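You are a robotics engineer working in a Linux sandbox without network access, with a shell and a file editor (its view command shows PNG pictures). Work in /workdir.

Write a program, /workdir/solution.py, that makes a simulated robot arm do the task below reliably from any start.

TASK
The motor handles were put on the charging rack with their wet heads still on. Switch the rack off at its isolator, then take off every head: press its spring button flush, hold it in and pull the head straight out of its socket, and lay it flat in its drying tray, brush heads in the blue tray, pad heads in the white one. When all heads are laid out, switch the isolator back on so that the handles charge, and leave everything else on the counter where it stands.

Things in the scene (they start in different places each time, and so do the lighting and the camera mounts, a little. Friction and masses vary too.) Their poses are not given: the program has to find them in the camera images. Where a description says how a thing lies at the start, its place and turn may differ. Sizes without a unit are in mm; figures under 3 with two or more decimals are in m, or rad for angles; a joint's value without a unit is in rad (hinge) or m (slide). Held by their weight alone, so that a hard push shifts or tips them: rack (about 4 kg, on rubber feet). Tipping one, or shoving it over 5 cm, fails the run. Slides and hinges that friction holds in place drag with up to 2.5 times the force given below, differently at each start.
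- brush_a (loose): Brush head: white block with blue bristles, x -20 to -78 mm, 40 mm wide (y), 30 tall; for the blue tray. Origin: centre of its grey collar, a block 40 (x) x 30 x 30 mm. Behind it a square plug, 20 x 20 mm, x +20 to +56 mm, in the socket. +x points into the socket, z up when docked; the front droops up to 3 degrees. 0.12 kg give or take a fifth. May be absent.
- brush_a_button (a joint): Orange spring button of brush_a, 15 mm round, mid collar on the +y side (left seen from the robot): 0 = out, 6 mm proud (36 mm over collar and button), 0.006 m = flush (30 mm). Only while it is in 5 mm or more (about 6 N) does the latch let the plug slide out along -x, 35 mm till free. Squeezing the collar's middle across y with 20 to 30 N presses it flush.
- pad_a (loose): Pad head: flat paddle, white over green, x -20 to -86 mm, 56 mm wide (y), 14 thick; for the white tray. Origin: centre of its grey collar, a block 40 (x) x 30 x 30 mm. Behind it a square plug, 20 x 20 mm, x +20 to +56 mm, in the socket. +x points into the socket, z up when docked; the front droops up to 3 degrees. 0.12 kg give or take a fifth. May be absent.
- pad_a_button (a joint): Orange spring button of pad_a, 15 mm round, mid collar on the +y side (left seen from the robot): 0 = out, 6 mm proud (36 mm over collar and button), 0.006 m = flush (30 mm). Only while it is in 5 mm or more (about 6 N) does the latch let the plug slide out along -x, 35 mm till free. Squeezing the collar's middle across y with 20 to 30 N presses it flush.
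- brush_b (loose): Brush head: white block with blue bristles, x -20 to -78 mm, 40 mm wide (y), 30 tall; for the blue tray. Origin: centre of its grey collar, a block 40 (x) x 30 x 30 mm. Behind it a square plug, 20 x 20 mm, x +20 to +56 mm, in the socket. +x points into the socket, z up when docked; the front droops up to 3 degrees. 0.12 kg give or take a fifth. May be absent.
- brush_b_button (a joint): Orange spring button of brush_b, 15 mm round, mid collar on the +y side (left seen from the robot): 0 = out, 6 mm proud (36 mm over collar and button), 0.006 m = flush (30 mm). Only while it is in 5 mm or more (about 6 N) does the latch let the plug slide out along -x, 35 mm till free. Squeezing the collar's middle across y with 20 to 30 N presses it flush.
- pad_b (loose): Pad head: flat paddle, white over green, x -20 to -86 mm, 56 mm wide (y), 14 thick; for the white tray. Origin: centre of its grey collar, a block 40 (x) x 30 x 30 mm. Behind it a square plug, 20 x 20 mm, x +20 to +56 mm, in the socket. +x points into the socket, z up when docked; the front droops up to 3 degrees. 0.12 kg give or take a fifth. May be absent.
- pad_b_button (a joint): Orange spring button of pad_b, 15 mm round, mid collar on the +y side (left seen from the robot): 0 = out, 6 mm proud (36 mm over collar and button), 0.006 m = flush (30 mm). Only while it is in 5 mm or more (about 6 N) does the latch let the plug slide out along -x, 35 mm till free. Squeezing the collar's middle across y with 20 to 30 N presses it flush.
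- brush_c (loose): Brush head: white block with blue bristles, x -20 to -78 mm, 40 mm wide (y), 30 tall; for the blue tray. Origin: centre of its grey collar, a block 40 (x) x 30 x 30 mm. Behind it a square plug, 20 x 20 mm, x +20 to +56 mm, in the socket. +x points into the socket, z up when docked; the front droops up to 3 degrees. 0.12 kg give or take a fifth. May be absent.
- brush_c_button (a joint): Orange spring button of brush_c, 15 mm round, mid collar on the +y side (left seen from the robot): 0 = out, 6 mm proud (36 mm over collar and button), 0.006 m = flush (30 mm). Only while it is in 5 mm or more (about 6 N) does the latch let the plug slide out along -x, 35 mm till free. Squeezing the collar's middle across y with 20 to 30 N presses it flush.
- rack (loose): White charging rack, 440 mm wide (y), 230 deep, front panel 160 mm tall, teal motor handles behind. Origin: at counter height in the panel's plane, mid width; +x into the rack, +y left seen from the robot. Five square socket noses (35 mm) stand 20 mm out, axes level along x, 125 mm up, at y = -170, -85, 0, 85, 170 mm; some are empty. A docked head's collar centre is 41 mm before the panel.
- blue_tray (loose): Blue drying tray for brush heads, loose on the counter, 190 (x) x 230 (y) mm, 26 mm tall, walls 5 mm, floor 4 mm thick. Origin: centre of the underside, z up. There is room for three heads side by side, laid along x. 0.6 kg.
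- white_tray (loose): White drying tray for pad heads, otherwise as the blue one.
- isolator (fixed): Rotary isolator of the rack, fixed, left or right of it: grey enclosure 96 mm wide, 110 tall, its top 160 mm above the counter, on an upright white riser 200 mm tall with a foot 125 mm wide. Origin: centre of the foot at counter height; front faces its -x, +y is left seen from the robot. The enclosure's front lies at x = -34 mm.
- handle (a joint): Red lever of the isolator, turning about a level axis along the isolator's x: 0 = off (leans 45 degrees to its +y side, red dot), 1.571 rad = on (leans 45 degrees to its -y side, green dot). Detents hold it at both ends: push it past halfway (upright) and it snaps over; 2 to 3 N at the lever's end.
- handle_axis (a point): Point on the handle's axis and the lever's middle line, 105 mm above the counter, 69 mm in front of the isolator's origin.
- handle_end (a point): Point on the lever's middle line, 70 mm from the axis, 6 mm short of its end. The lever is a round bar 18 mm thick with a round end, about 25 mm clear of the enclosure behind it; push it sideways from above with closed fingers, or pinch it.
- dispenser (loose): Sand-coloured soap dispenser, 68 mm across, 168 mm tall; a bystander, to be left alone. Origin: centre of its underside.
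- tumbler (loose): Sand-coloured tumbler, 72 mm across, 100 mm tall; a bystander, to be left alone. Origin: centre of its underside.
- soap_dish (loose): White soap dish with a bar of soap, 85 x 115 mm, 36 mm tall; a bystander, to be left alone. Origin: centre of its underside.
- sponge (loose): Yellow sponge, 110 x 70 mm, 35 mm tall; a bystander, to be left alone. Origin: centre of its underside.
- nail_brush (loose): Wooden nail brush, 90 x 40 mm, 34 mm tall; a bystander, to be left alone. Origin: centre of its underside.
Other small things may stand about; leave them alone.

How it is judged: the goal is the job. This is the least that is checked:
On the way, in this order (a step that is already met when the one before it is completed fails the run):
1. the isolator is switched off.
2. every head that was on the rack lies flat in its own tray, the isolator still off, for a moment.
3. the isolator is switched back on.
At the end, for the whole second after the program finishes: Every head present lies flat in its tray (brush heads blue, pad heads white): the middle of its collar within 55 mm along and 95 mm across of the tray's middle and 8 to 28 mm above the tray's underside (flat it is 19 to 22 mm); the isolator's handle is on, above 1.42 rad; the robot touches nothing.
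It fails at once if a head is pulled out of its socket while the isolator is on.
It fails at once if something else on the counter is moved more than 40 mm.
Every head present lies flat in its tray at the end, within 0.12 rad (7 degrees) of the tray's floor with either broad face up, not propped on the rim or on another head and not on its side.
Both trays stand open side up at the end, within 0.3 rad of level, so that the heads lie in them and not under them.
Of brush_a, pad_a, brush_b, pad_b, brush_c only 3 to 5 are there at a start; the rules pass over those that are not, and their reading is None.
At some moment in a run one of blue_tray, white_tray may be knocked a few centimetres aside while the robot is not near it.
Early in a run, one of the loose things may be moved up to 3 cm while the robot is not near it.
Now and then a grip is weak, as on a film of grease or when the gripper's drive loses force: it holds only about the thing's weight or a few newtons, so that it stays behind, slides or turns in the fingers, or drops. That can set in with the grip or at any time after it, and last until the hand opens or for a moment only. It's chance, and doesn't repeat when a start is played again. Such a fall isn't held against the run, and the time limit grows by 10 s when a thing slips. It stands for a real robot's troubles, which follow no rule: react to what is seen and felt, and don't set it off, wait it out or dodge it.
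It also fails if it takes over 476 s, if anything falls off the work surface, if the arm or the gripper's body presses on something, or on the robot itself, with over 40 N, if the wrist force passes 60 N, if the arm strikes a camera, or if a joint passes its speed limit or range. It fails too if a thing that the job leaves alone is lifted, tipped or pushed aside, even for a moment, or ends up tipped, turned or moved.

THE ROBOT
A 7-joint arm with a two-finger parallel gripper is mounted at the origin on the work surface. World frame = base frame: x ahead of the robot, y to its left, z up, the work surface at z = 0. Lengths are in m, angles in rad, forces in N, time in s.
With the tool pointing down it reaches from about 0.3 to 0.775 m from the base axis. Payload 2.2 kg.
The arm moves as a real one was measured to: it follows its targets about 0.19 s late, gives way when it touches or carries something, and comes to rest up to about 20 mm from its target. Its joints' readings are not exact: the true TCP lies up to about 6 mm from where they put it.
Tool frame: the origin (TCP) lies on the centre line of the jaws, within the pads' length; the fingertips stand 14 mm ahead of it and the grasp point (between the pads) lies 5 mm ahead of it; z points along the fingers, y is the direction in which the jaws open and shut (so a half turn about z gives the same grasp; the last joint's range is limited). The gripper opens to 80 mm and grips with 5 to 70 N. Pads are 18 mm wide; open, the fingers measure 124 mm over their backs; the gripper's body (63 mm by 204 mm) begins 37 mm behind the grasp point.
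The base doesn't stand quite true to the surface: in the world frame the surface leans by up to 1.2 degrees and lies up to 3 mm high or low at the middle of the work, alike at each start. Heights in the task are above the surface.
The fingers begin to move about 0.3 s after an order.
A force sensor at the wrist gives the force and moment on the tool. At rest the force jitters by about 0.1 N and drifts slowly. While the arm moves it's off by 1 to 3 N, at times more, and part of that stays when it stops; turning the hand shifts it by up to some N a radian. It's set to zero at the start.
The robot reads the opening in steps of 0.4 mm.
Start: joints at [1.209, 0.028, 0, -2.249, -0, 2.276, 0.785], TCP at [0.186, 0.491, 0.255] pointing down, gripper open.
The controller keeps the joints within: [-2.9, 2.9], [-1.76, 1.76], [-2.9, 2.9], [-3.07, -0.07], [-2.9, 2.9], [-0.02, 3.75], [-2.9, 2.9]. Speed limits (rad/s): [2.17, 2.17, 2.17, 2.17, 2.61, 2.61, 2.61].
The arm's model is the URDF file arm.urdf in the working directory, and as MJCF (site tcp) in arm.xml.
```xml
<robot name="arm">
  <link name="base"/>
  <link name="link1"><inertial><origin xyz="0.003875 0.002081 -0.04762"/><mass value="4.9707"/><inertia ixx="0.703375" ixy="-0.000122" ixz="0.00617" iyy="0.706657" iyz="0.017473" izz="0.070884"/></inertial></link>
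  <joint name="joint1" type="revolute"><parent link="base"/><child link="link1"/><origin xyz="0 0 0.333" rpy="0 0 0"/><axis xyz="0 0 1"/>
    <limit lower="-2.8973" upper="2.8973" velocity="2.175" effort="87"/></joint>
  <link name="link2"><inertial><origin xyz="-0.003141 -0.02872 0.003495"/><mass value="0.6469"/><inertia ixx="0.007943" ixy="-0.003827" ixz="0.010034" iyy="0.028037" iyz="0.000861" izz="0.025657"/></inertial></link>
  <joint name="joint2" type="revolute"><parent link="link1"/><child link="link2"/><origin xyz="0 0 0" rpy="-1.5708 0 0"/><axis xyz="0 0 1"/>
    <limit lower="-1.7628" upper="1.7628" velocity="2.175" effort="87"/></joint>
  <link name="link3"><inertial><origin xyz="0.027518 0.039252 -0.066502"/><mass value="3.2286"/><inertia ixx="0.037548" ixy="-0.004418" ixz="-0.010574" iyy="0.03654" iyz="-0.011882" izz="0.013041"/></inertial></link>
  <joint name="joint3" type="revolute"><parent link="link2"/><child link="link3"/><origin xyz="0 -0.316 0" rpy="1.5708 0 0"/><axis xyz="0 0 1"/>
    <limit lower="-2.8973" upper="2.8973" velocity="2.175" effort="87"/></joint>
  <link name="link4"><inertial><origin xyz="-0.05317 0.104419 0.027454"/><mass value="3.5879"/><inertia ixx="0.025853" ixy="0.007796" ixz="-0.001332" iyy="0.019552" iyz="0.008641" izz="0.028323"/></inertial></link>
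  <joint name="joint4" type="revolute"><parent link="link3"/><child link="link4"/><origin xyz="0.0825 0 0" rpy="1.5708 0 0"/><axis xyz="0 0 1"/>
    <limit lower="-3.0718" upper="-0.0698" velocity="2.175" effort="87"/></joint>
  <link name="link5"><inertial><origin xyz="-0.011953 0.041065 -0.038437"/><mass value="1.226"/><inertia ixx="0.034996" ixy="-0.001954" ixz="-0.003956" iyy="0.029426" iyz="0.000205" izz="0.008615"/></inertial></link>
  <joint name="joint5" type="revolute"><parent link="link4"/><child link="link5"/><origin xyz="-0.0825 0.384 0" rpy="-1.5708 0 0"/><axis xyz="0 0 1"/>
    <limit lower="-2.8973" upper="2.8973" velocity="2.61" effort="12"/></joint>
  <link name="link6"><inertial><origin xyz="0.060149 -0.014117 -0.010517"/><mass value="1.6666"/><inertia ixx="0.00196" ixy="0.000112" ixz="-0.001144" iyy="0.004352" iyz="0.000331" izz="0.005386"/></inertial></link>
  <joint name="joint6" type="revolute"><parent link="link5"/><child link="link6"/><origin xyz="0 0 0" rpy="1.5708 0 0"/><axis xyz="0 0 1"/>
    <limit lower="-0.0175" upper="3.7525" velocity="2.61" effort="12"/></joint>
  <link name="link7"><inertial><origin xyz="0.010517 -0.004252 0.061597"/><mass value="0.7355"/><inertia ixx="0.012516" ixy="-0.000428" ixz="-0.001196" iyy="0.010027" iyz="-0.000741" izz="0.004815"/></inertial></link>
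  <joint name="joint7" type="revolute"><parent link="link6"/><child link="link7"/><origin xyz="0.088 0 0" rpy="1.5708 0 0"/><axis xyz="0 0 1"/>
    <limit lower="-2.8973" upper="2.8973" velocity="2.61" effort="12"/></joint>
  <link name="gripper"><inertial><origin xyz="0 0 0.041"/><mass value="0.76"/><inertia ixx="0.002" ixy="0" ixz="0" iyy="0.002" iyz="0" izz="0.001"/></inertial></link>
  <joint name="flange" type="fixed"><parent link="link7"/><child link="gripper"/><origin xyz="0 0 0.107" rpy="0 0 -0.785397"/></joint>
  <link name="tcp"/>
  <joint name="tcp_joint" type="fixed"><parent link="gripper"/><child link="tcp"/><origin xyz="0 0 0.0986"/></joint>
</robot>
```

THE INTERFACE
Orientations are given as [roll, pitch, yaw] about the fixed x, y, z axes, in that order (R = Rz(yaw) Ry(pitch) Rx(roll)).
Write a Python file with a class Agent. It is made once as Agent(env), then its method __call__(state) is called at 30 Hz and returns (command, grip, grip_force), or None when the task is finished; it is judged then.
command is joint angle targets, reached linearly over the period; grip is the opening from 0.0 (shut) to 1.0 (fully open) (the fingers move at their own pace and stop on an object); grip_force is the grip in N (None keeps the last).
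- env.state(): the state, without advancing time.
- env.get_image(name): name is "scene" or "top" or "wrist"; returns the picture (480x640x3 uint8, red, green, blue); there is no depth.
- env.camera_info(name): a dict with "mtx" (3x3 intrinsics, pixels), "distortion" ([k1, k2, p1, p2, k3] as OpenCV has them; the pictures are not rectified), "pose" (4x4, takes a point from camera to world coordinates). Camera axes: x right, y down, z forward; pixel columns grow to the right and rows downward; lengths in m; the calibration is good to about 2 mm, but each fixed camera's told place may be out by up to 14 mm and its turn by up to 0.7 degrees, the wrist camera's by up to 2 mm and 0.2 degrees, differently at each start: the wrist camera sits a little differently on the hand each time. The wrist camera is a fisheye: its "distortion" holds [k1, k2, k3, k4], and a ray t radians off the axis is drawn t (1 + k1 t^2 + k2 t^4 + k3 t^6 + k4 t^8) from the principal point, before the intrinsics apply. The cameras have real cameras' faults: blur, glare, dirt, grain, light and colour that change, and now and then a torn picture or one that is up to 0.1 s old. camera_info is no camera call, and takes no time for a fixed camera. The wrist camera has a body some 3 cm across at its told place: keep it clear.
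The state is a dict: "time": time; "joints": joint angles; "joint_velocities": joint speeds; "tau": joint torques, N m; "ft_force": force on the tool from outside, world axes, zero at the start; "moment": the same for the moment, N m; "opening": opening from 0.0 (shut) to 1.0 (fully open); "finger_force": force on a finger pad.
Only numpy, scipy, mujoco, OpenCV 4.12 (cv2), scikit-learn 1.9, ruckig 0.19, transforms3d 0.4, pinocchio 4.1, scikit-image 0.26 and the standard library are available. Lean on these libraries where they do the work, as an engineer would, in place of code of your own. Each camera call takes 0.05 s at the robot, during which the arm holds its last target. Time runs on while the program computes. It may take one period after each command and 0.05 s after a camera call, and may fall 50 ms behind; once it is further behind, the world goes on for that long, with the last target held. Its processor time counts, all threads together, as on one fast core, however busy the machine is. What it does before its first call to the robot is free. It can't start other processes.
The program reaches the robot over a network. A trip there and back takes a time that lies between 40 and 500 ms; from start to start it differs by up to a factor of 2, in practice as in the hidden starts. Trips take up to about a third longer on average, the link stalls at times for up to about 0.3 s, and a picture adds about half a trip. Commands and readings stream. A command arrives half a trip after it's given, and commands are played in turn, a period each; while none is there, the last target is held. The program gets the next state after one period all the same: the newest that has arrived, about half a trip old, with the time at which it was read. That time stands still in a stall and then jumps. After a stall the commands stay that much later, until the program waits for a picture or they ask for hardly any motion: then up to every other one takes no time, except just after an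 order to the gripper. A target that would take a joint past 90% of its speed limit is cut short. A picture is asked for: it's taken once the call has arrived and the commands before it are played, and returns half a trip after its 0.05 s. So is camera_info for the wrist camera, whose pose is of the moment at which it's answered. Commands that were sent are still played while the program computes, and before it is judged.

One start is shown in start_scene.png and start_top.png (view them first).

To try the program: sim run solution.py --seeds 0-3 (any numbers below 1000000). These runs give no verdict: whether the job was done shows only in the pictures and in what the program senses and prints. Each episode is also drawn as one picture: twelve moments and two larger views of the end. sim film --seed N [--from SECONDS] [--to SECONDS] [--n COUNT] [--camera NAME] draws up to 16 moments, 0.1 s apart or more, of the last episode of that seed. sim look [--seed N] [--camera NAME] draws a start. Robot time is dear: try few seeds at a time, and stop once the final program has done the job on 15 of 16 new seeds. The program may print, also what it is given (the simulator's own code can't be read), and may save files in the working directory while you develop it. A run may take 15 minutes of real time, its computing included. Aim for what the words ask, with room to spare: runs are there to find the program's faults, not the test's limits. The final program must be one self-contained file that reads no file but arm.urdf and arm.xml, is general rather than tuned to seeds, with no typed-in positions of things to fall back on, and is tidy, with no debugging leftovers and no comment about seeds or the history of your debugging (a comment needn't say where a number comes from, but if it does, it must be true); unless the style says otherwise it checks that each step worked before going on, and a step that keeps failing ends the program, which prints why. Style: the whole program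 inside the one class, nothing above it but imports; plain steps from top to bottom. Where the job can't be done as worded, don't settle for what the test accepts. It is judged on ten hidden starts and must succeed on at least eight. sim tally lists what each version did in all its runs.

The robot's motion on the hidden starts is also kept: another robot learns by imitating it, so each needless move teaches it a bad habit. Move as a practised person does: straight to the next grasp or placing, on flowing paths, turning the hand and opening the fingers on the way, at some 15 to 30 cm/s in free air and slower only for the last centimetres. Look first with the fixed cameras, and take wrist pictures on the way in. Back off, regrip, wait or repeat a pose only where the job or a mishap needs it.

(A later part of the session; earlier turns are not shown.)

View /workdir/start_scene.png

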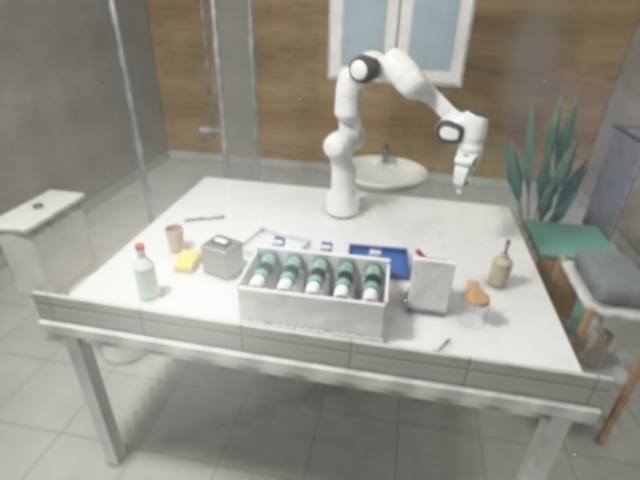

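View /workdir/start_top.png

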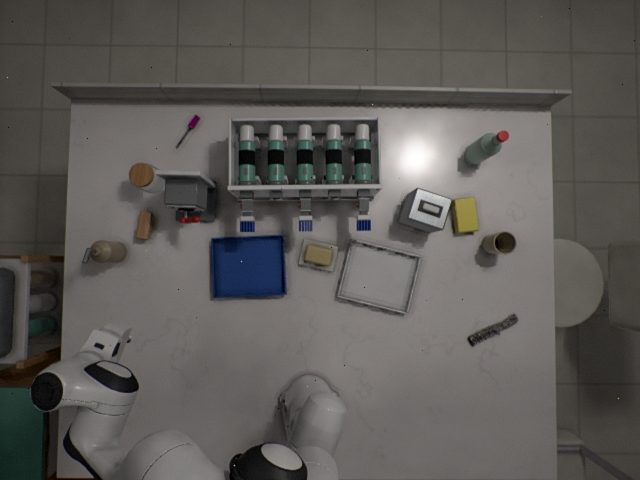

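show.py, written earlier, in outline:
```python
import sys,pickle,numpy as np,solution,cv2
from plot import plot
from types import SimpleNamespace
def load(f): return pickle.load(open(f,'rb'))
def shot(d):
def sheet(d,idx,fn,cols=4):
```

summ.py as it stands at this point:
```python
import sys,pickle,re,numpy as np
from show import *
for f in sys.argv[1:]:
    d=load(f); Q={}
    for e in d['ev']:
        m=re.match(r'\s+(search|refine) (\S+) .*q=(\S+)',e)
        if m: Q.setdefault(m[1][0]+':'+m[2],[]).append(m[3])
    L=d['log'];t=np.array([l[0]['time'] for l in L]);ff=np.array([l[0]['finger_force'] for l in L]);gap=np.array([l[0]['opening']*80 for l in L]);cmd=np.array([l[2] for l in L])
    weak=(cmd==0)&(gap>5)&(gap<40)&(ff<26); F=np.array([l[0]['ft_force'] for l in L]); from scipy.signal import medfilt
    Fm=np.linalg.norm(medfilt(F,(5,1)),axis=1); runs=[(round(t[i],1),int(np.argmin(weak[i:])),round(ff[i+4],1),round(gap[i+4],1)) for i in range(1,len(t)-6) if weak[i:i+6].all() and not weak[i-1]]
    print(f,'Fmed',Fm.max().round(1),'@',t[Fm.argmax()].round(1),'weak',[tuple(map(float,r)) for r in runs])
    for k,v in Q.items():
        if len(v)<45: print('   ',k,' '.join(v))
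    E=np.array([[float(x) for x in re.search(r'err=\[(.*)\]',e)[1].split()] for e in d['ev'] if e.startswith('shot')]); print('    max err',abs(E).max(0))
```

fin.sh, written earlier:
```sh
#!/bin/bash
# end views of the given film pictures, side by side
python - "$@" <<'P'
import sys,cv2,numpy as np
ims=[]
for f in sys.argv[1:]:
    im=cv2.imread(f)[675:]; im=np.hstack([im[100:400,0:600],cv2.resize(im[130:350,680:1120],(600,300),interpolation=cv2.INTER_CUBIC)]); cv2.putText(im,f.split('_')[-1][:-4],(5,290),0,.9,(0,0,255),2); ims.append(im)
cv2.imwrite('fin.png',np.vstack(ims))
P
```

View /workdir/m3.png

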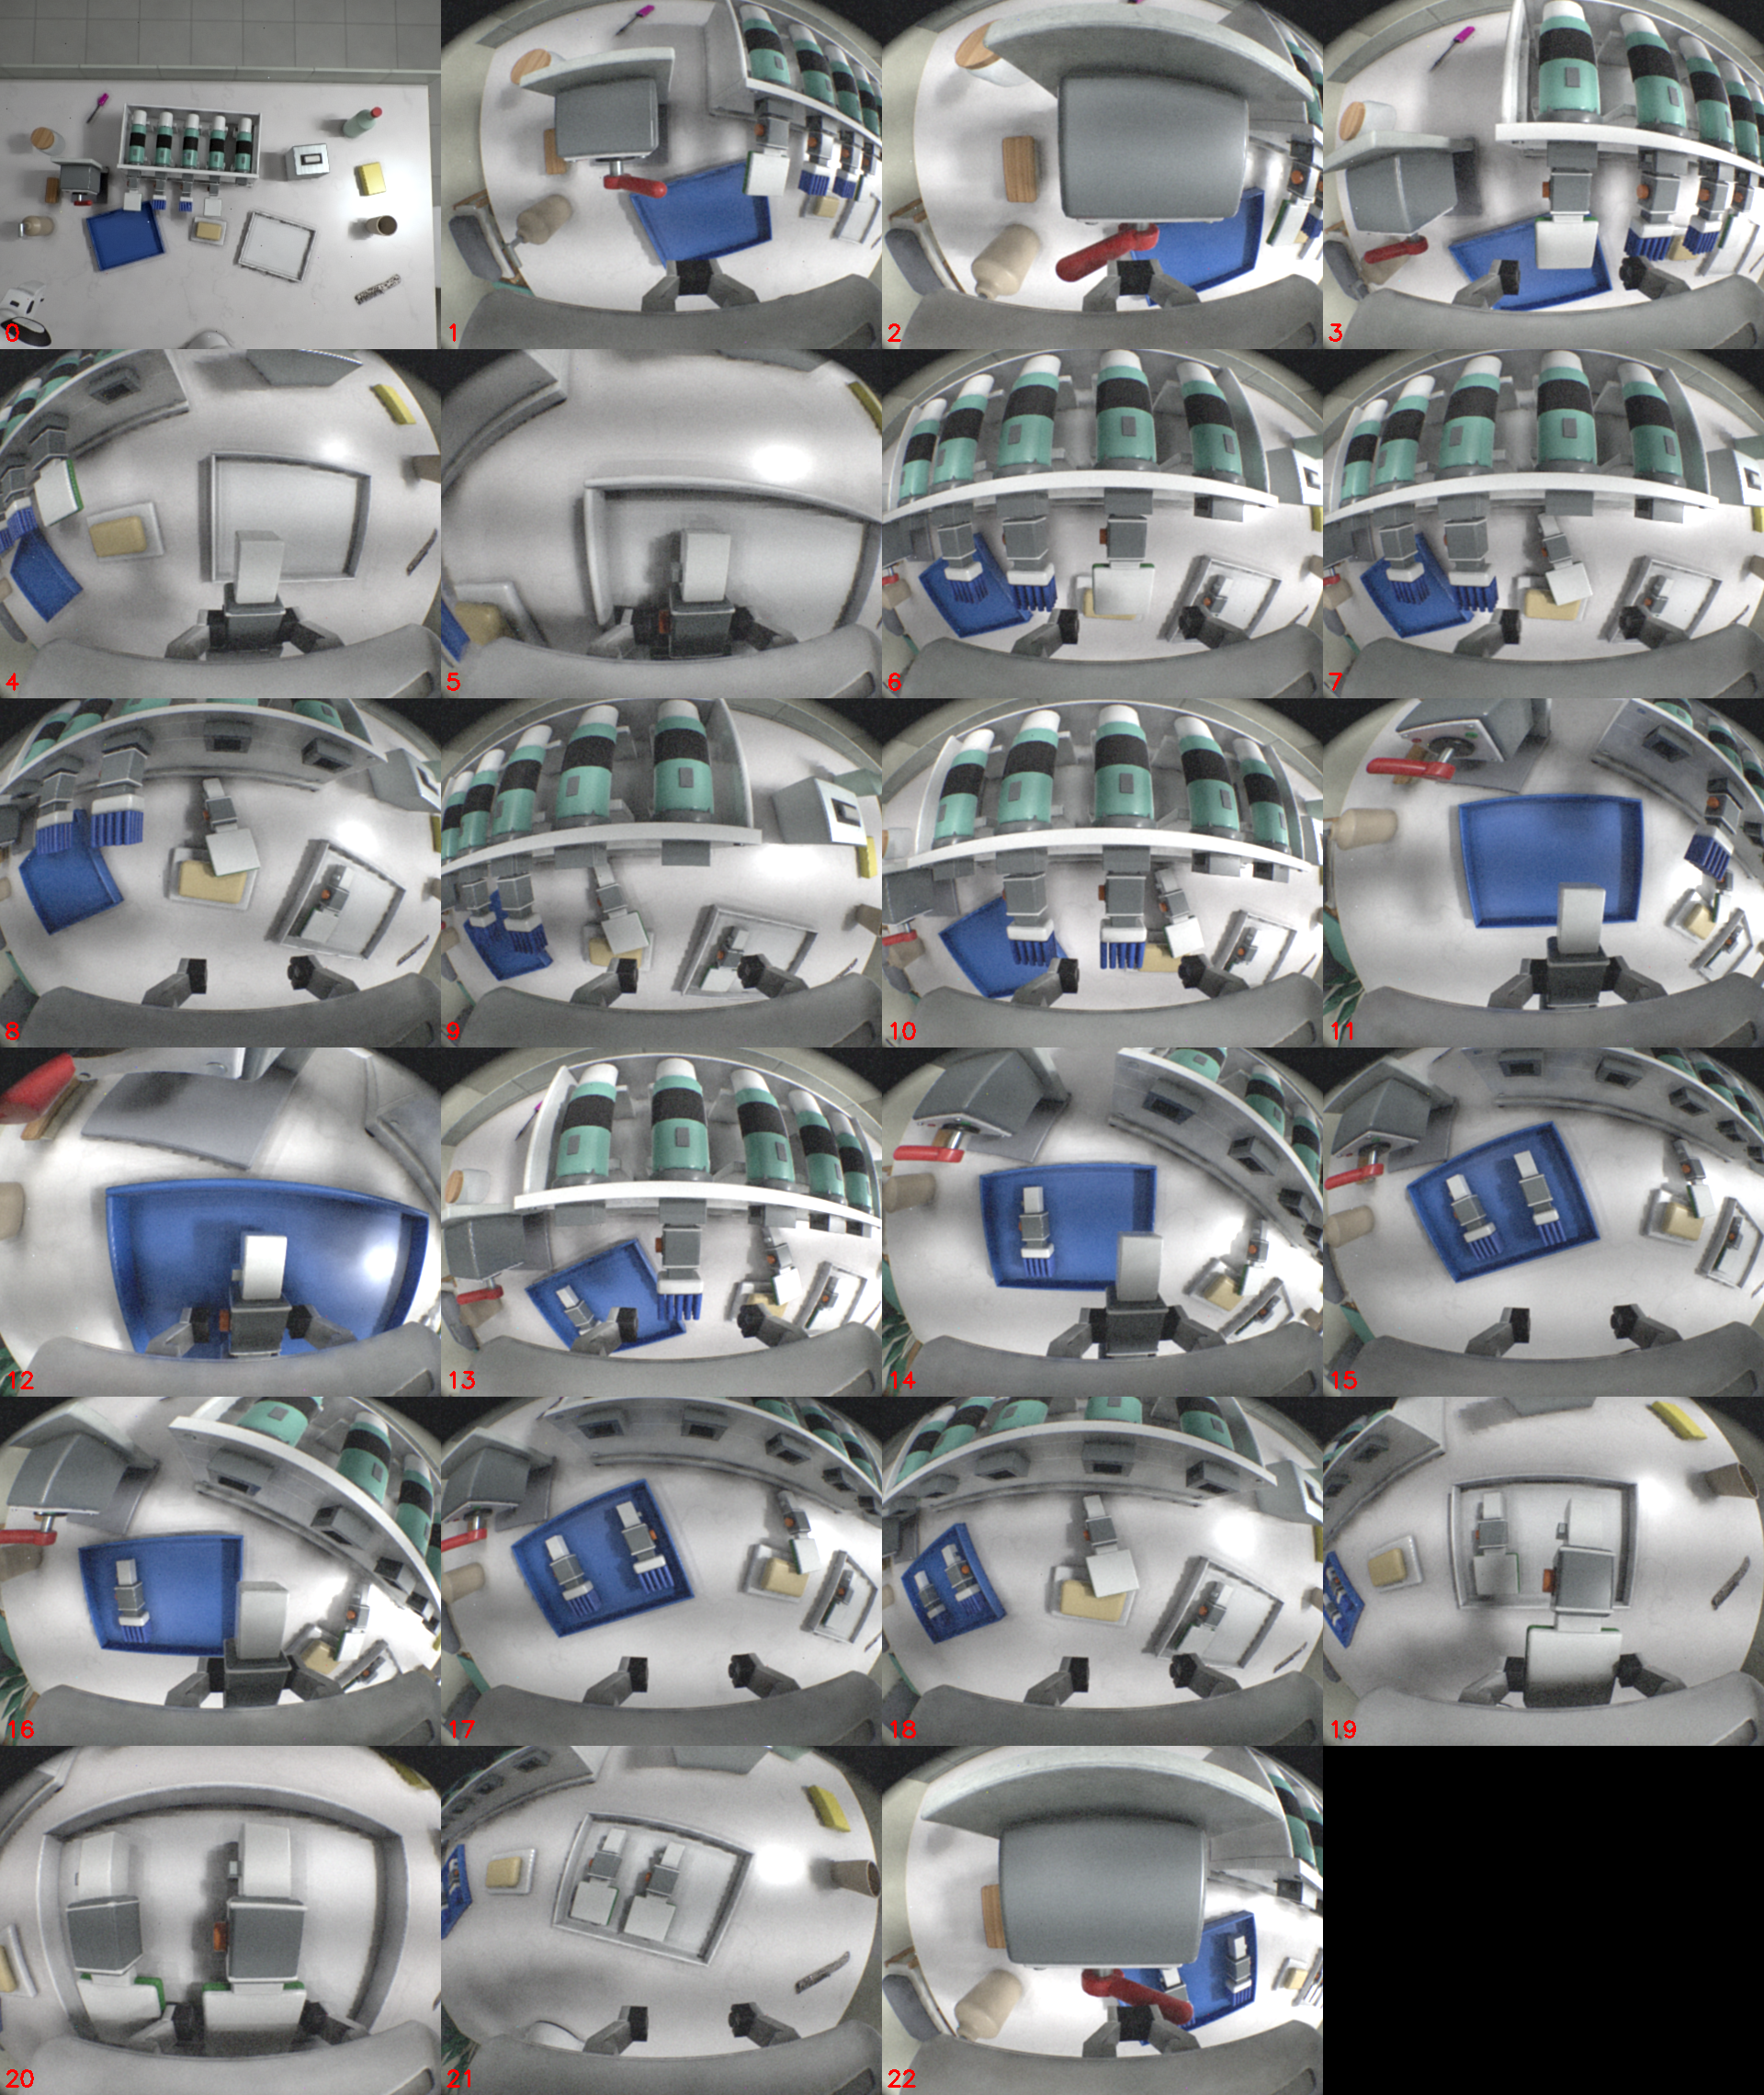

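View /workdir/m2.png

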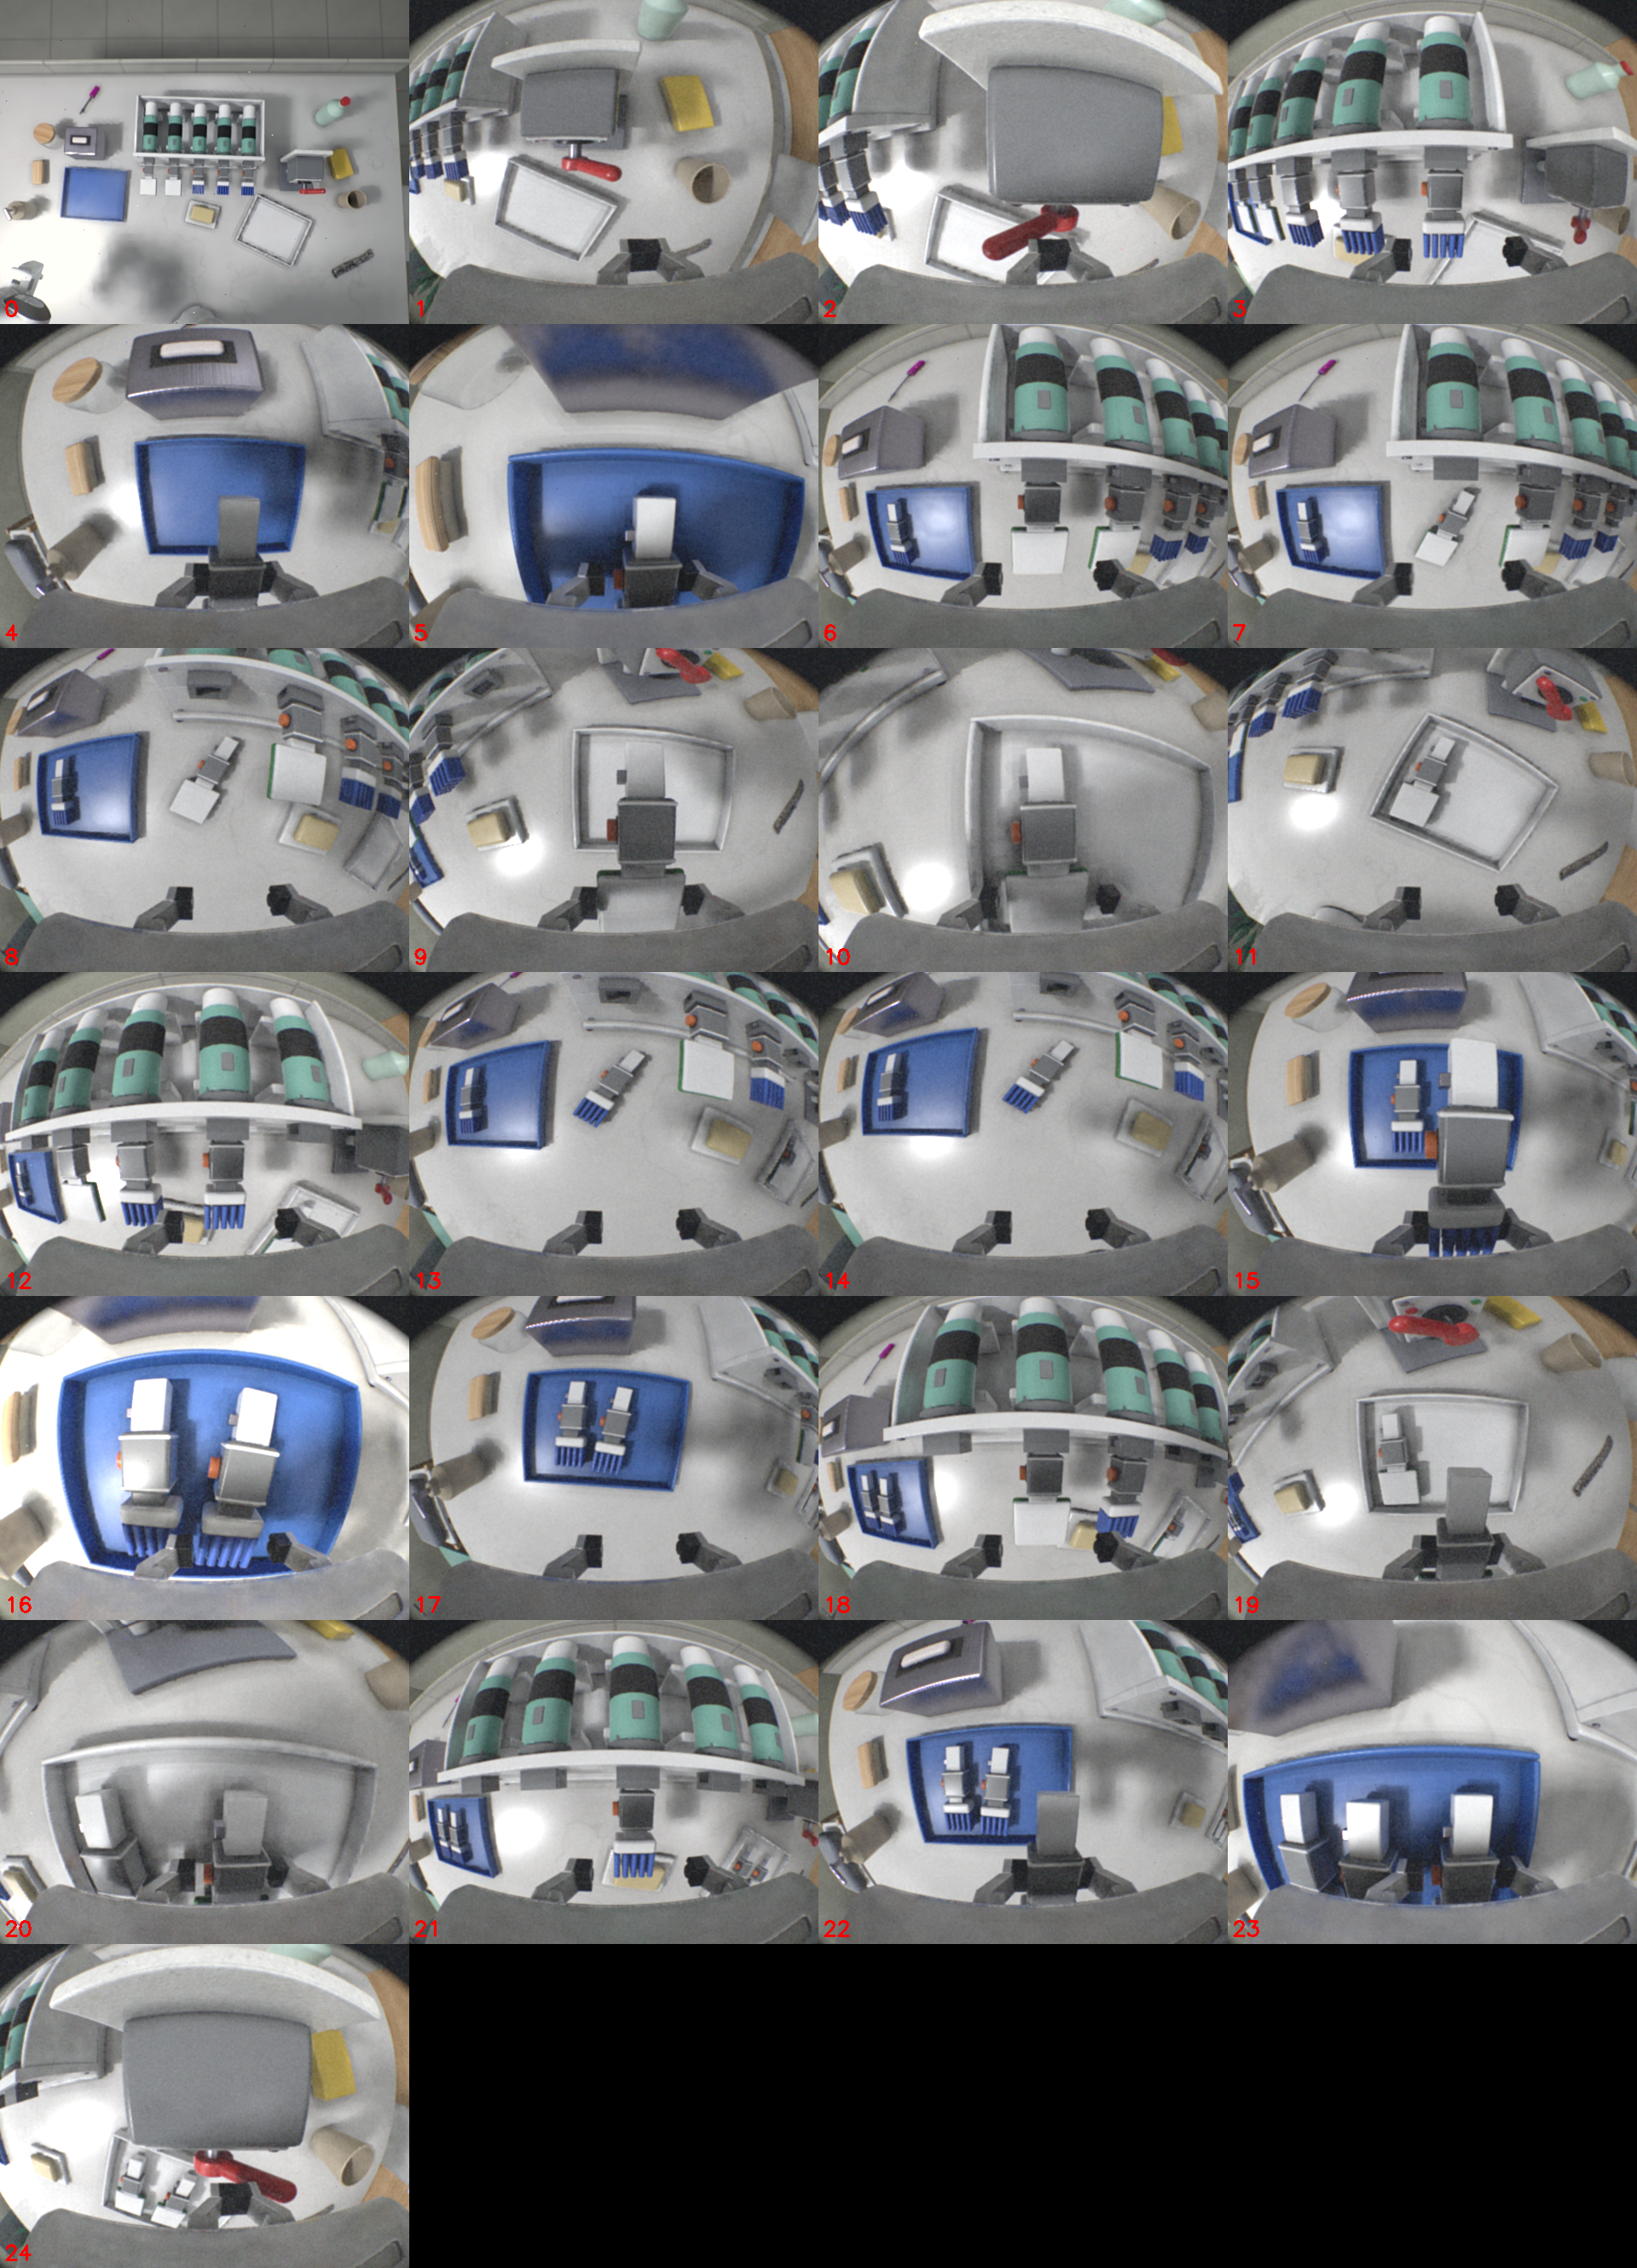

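```bash
cd /workdir && sim tally --help; grep -l "seed 46: ran" /tmp/bash_jobs.*/*/stdout | head -2 | xargs cat | head -70; ls -t data/r_*; ls pics
```

```text
usage: sim tally [-h] [program]

positional arguments:
  program

options:
  -h, --help  show this help message and exit
data/r_22350467_214.pkl
data/r_22350464_215.pkl
data/r_22279833_157.pkl
data/r_22279792_155.pkl
data/r_22279835_160.pkl
data/r_22279840_159.pkl
data/r_22183701_677.pkl
data/r_22183704_676.pkl
data/r_22137162_732.pkl
data/r_22137128_734.pkl
data/r_22137155_733.pkl
data/r_22137156_731.pkl
data/r_22082472_991.pkl
film_10_2.png
film_10_3.png
film_14_12.png
film_14_19.png
film_14_2.png
film_14_5.png
film_16_12.png
film_16_5.png
film_3_1.png
film_4_1.png
film_8_10.png
film_8_11.png
film_8_15.png
film_8_46.png
look_1.png
look_2.png
look_3.png
look_4.png
look_5.png
look_6.png
look_7.png
look_8.png
```

```bash
cd /workdir && python - <<'P'
from show import *
import glob
ims=[]
for f in sorted(glob.glob('data/r_221371*')):
    d=load(f); print(f,len(d['shots']))
    sheet(d,[0]+[i for i in range(len(d['shots'])) if i>2][:19],f'/tmp/s_{f[-7:-4]}.png',5)
P
./fin.sh pics/film_8_{10,11,15,46}.png; python summ.py data/r_221371* | grep Fmed
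```

View /workdir/fin.png

```text
data/r_22137128_734.pkl 19
data/r_22137155_733.pkl 13
data/r_22137156_731.pkl 13
data/r_22137162_732.pkl 20
data/r_22137128_734.pkl Fmed 7.7 @ 17.7 weak [(2.4, 10.0, 0.0, 24.9), (65.8, 11.0, 0.0, 26.0)]
data/r_22137155_733.pkl Fmed 12.5 @ 44.6 weak [(2.2, 11.0, 0.0, 25.6), (42.8, 11.0, 0.0, 26.0)]
data/r_22137156_731.pkl Fmed 10.1 @ 5.7 weak [(2.4, 11.0, 0.0, 26.4), (44.0, 10.0, 0.0, 23.7)]
data/r_22137162_732.pkl Fmed 15.5 @ 55.0 weak [(2.0, 10.0, 0.0, 23.7), (11.2, 36.0, 4.0, 34.1), (67.3, 10.0, 0.0, 23.7)]
```

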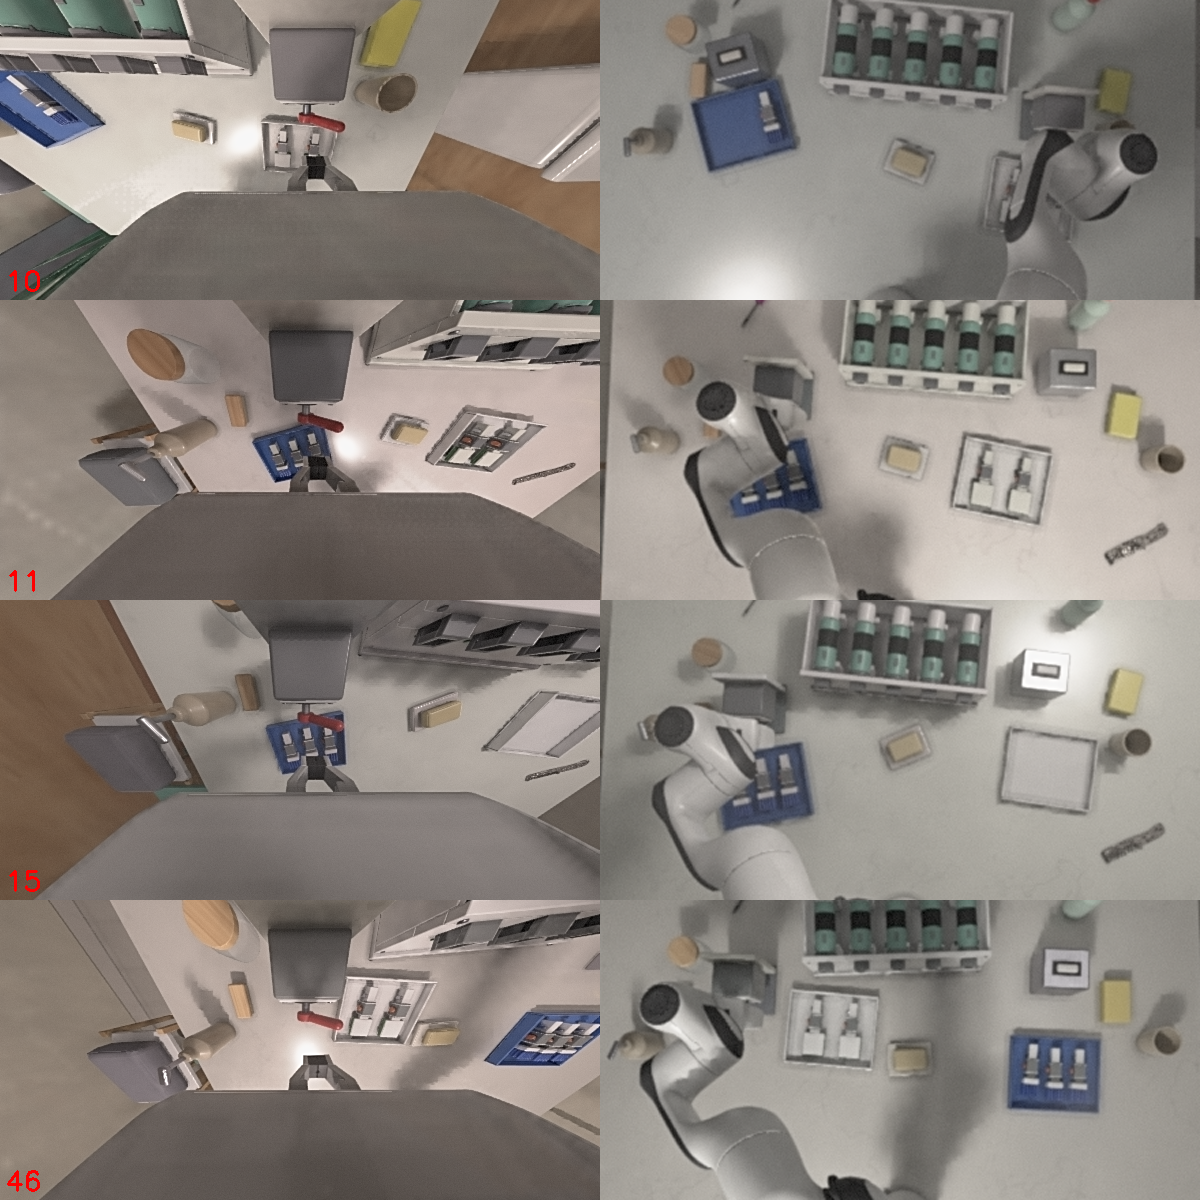

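```bash
cd /workdir && sim film --seed 10 --from 0 --to 45 --n 16 --camera top
```

```text
picture: /workdir/pics/part_0_10.png
```

View /workdir/pics/part_0_10.png

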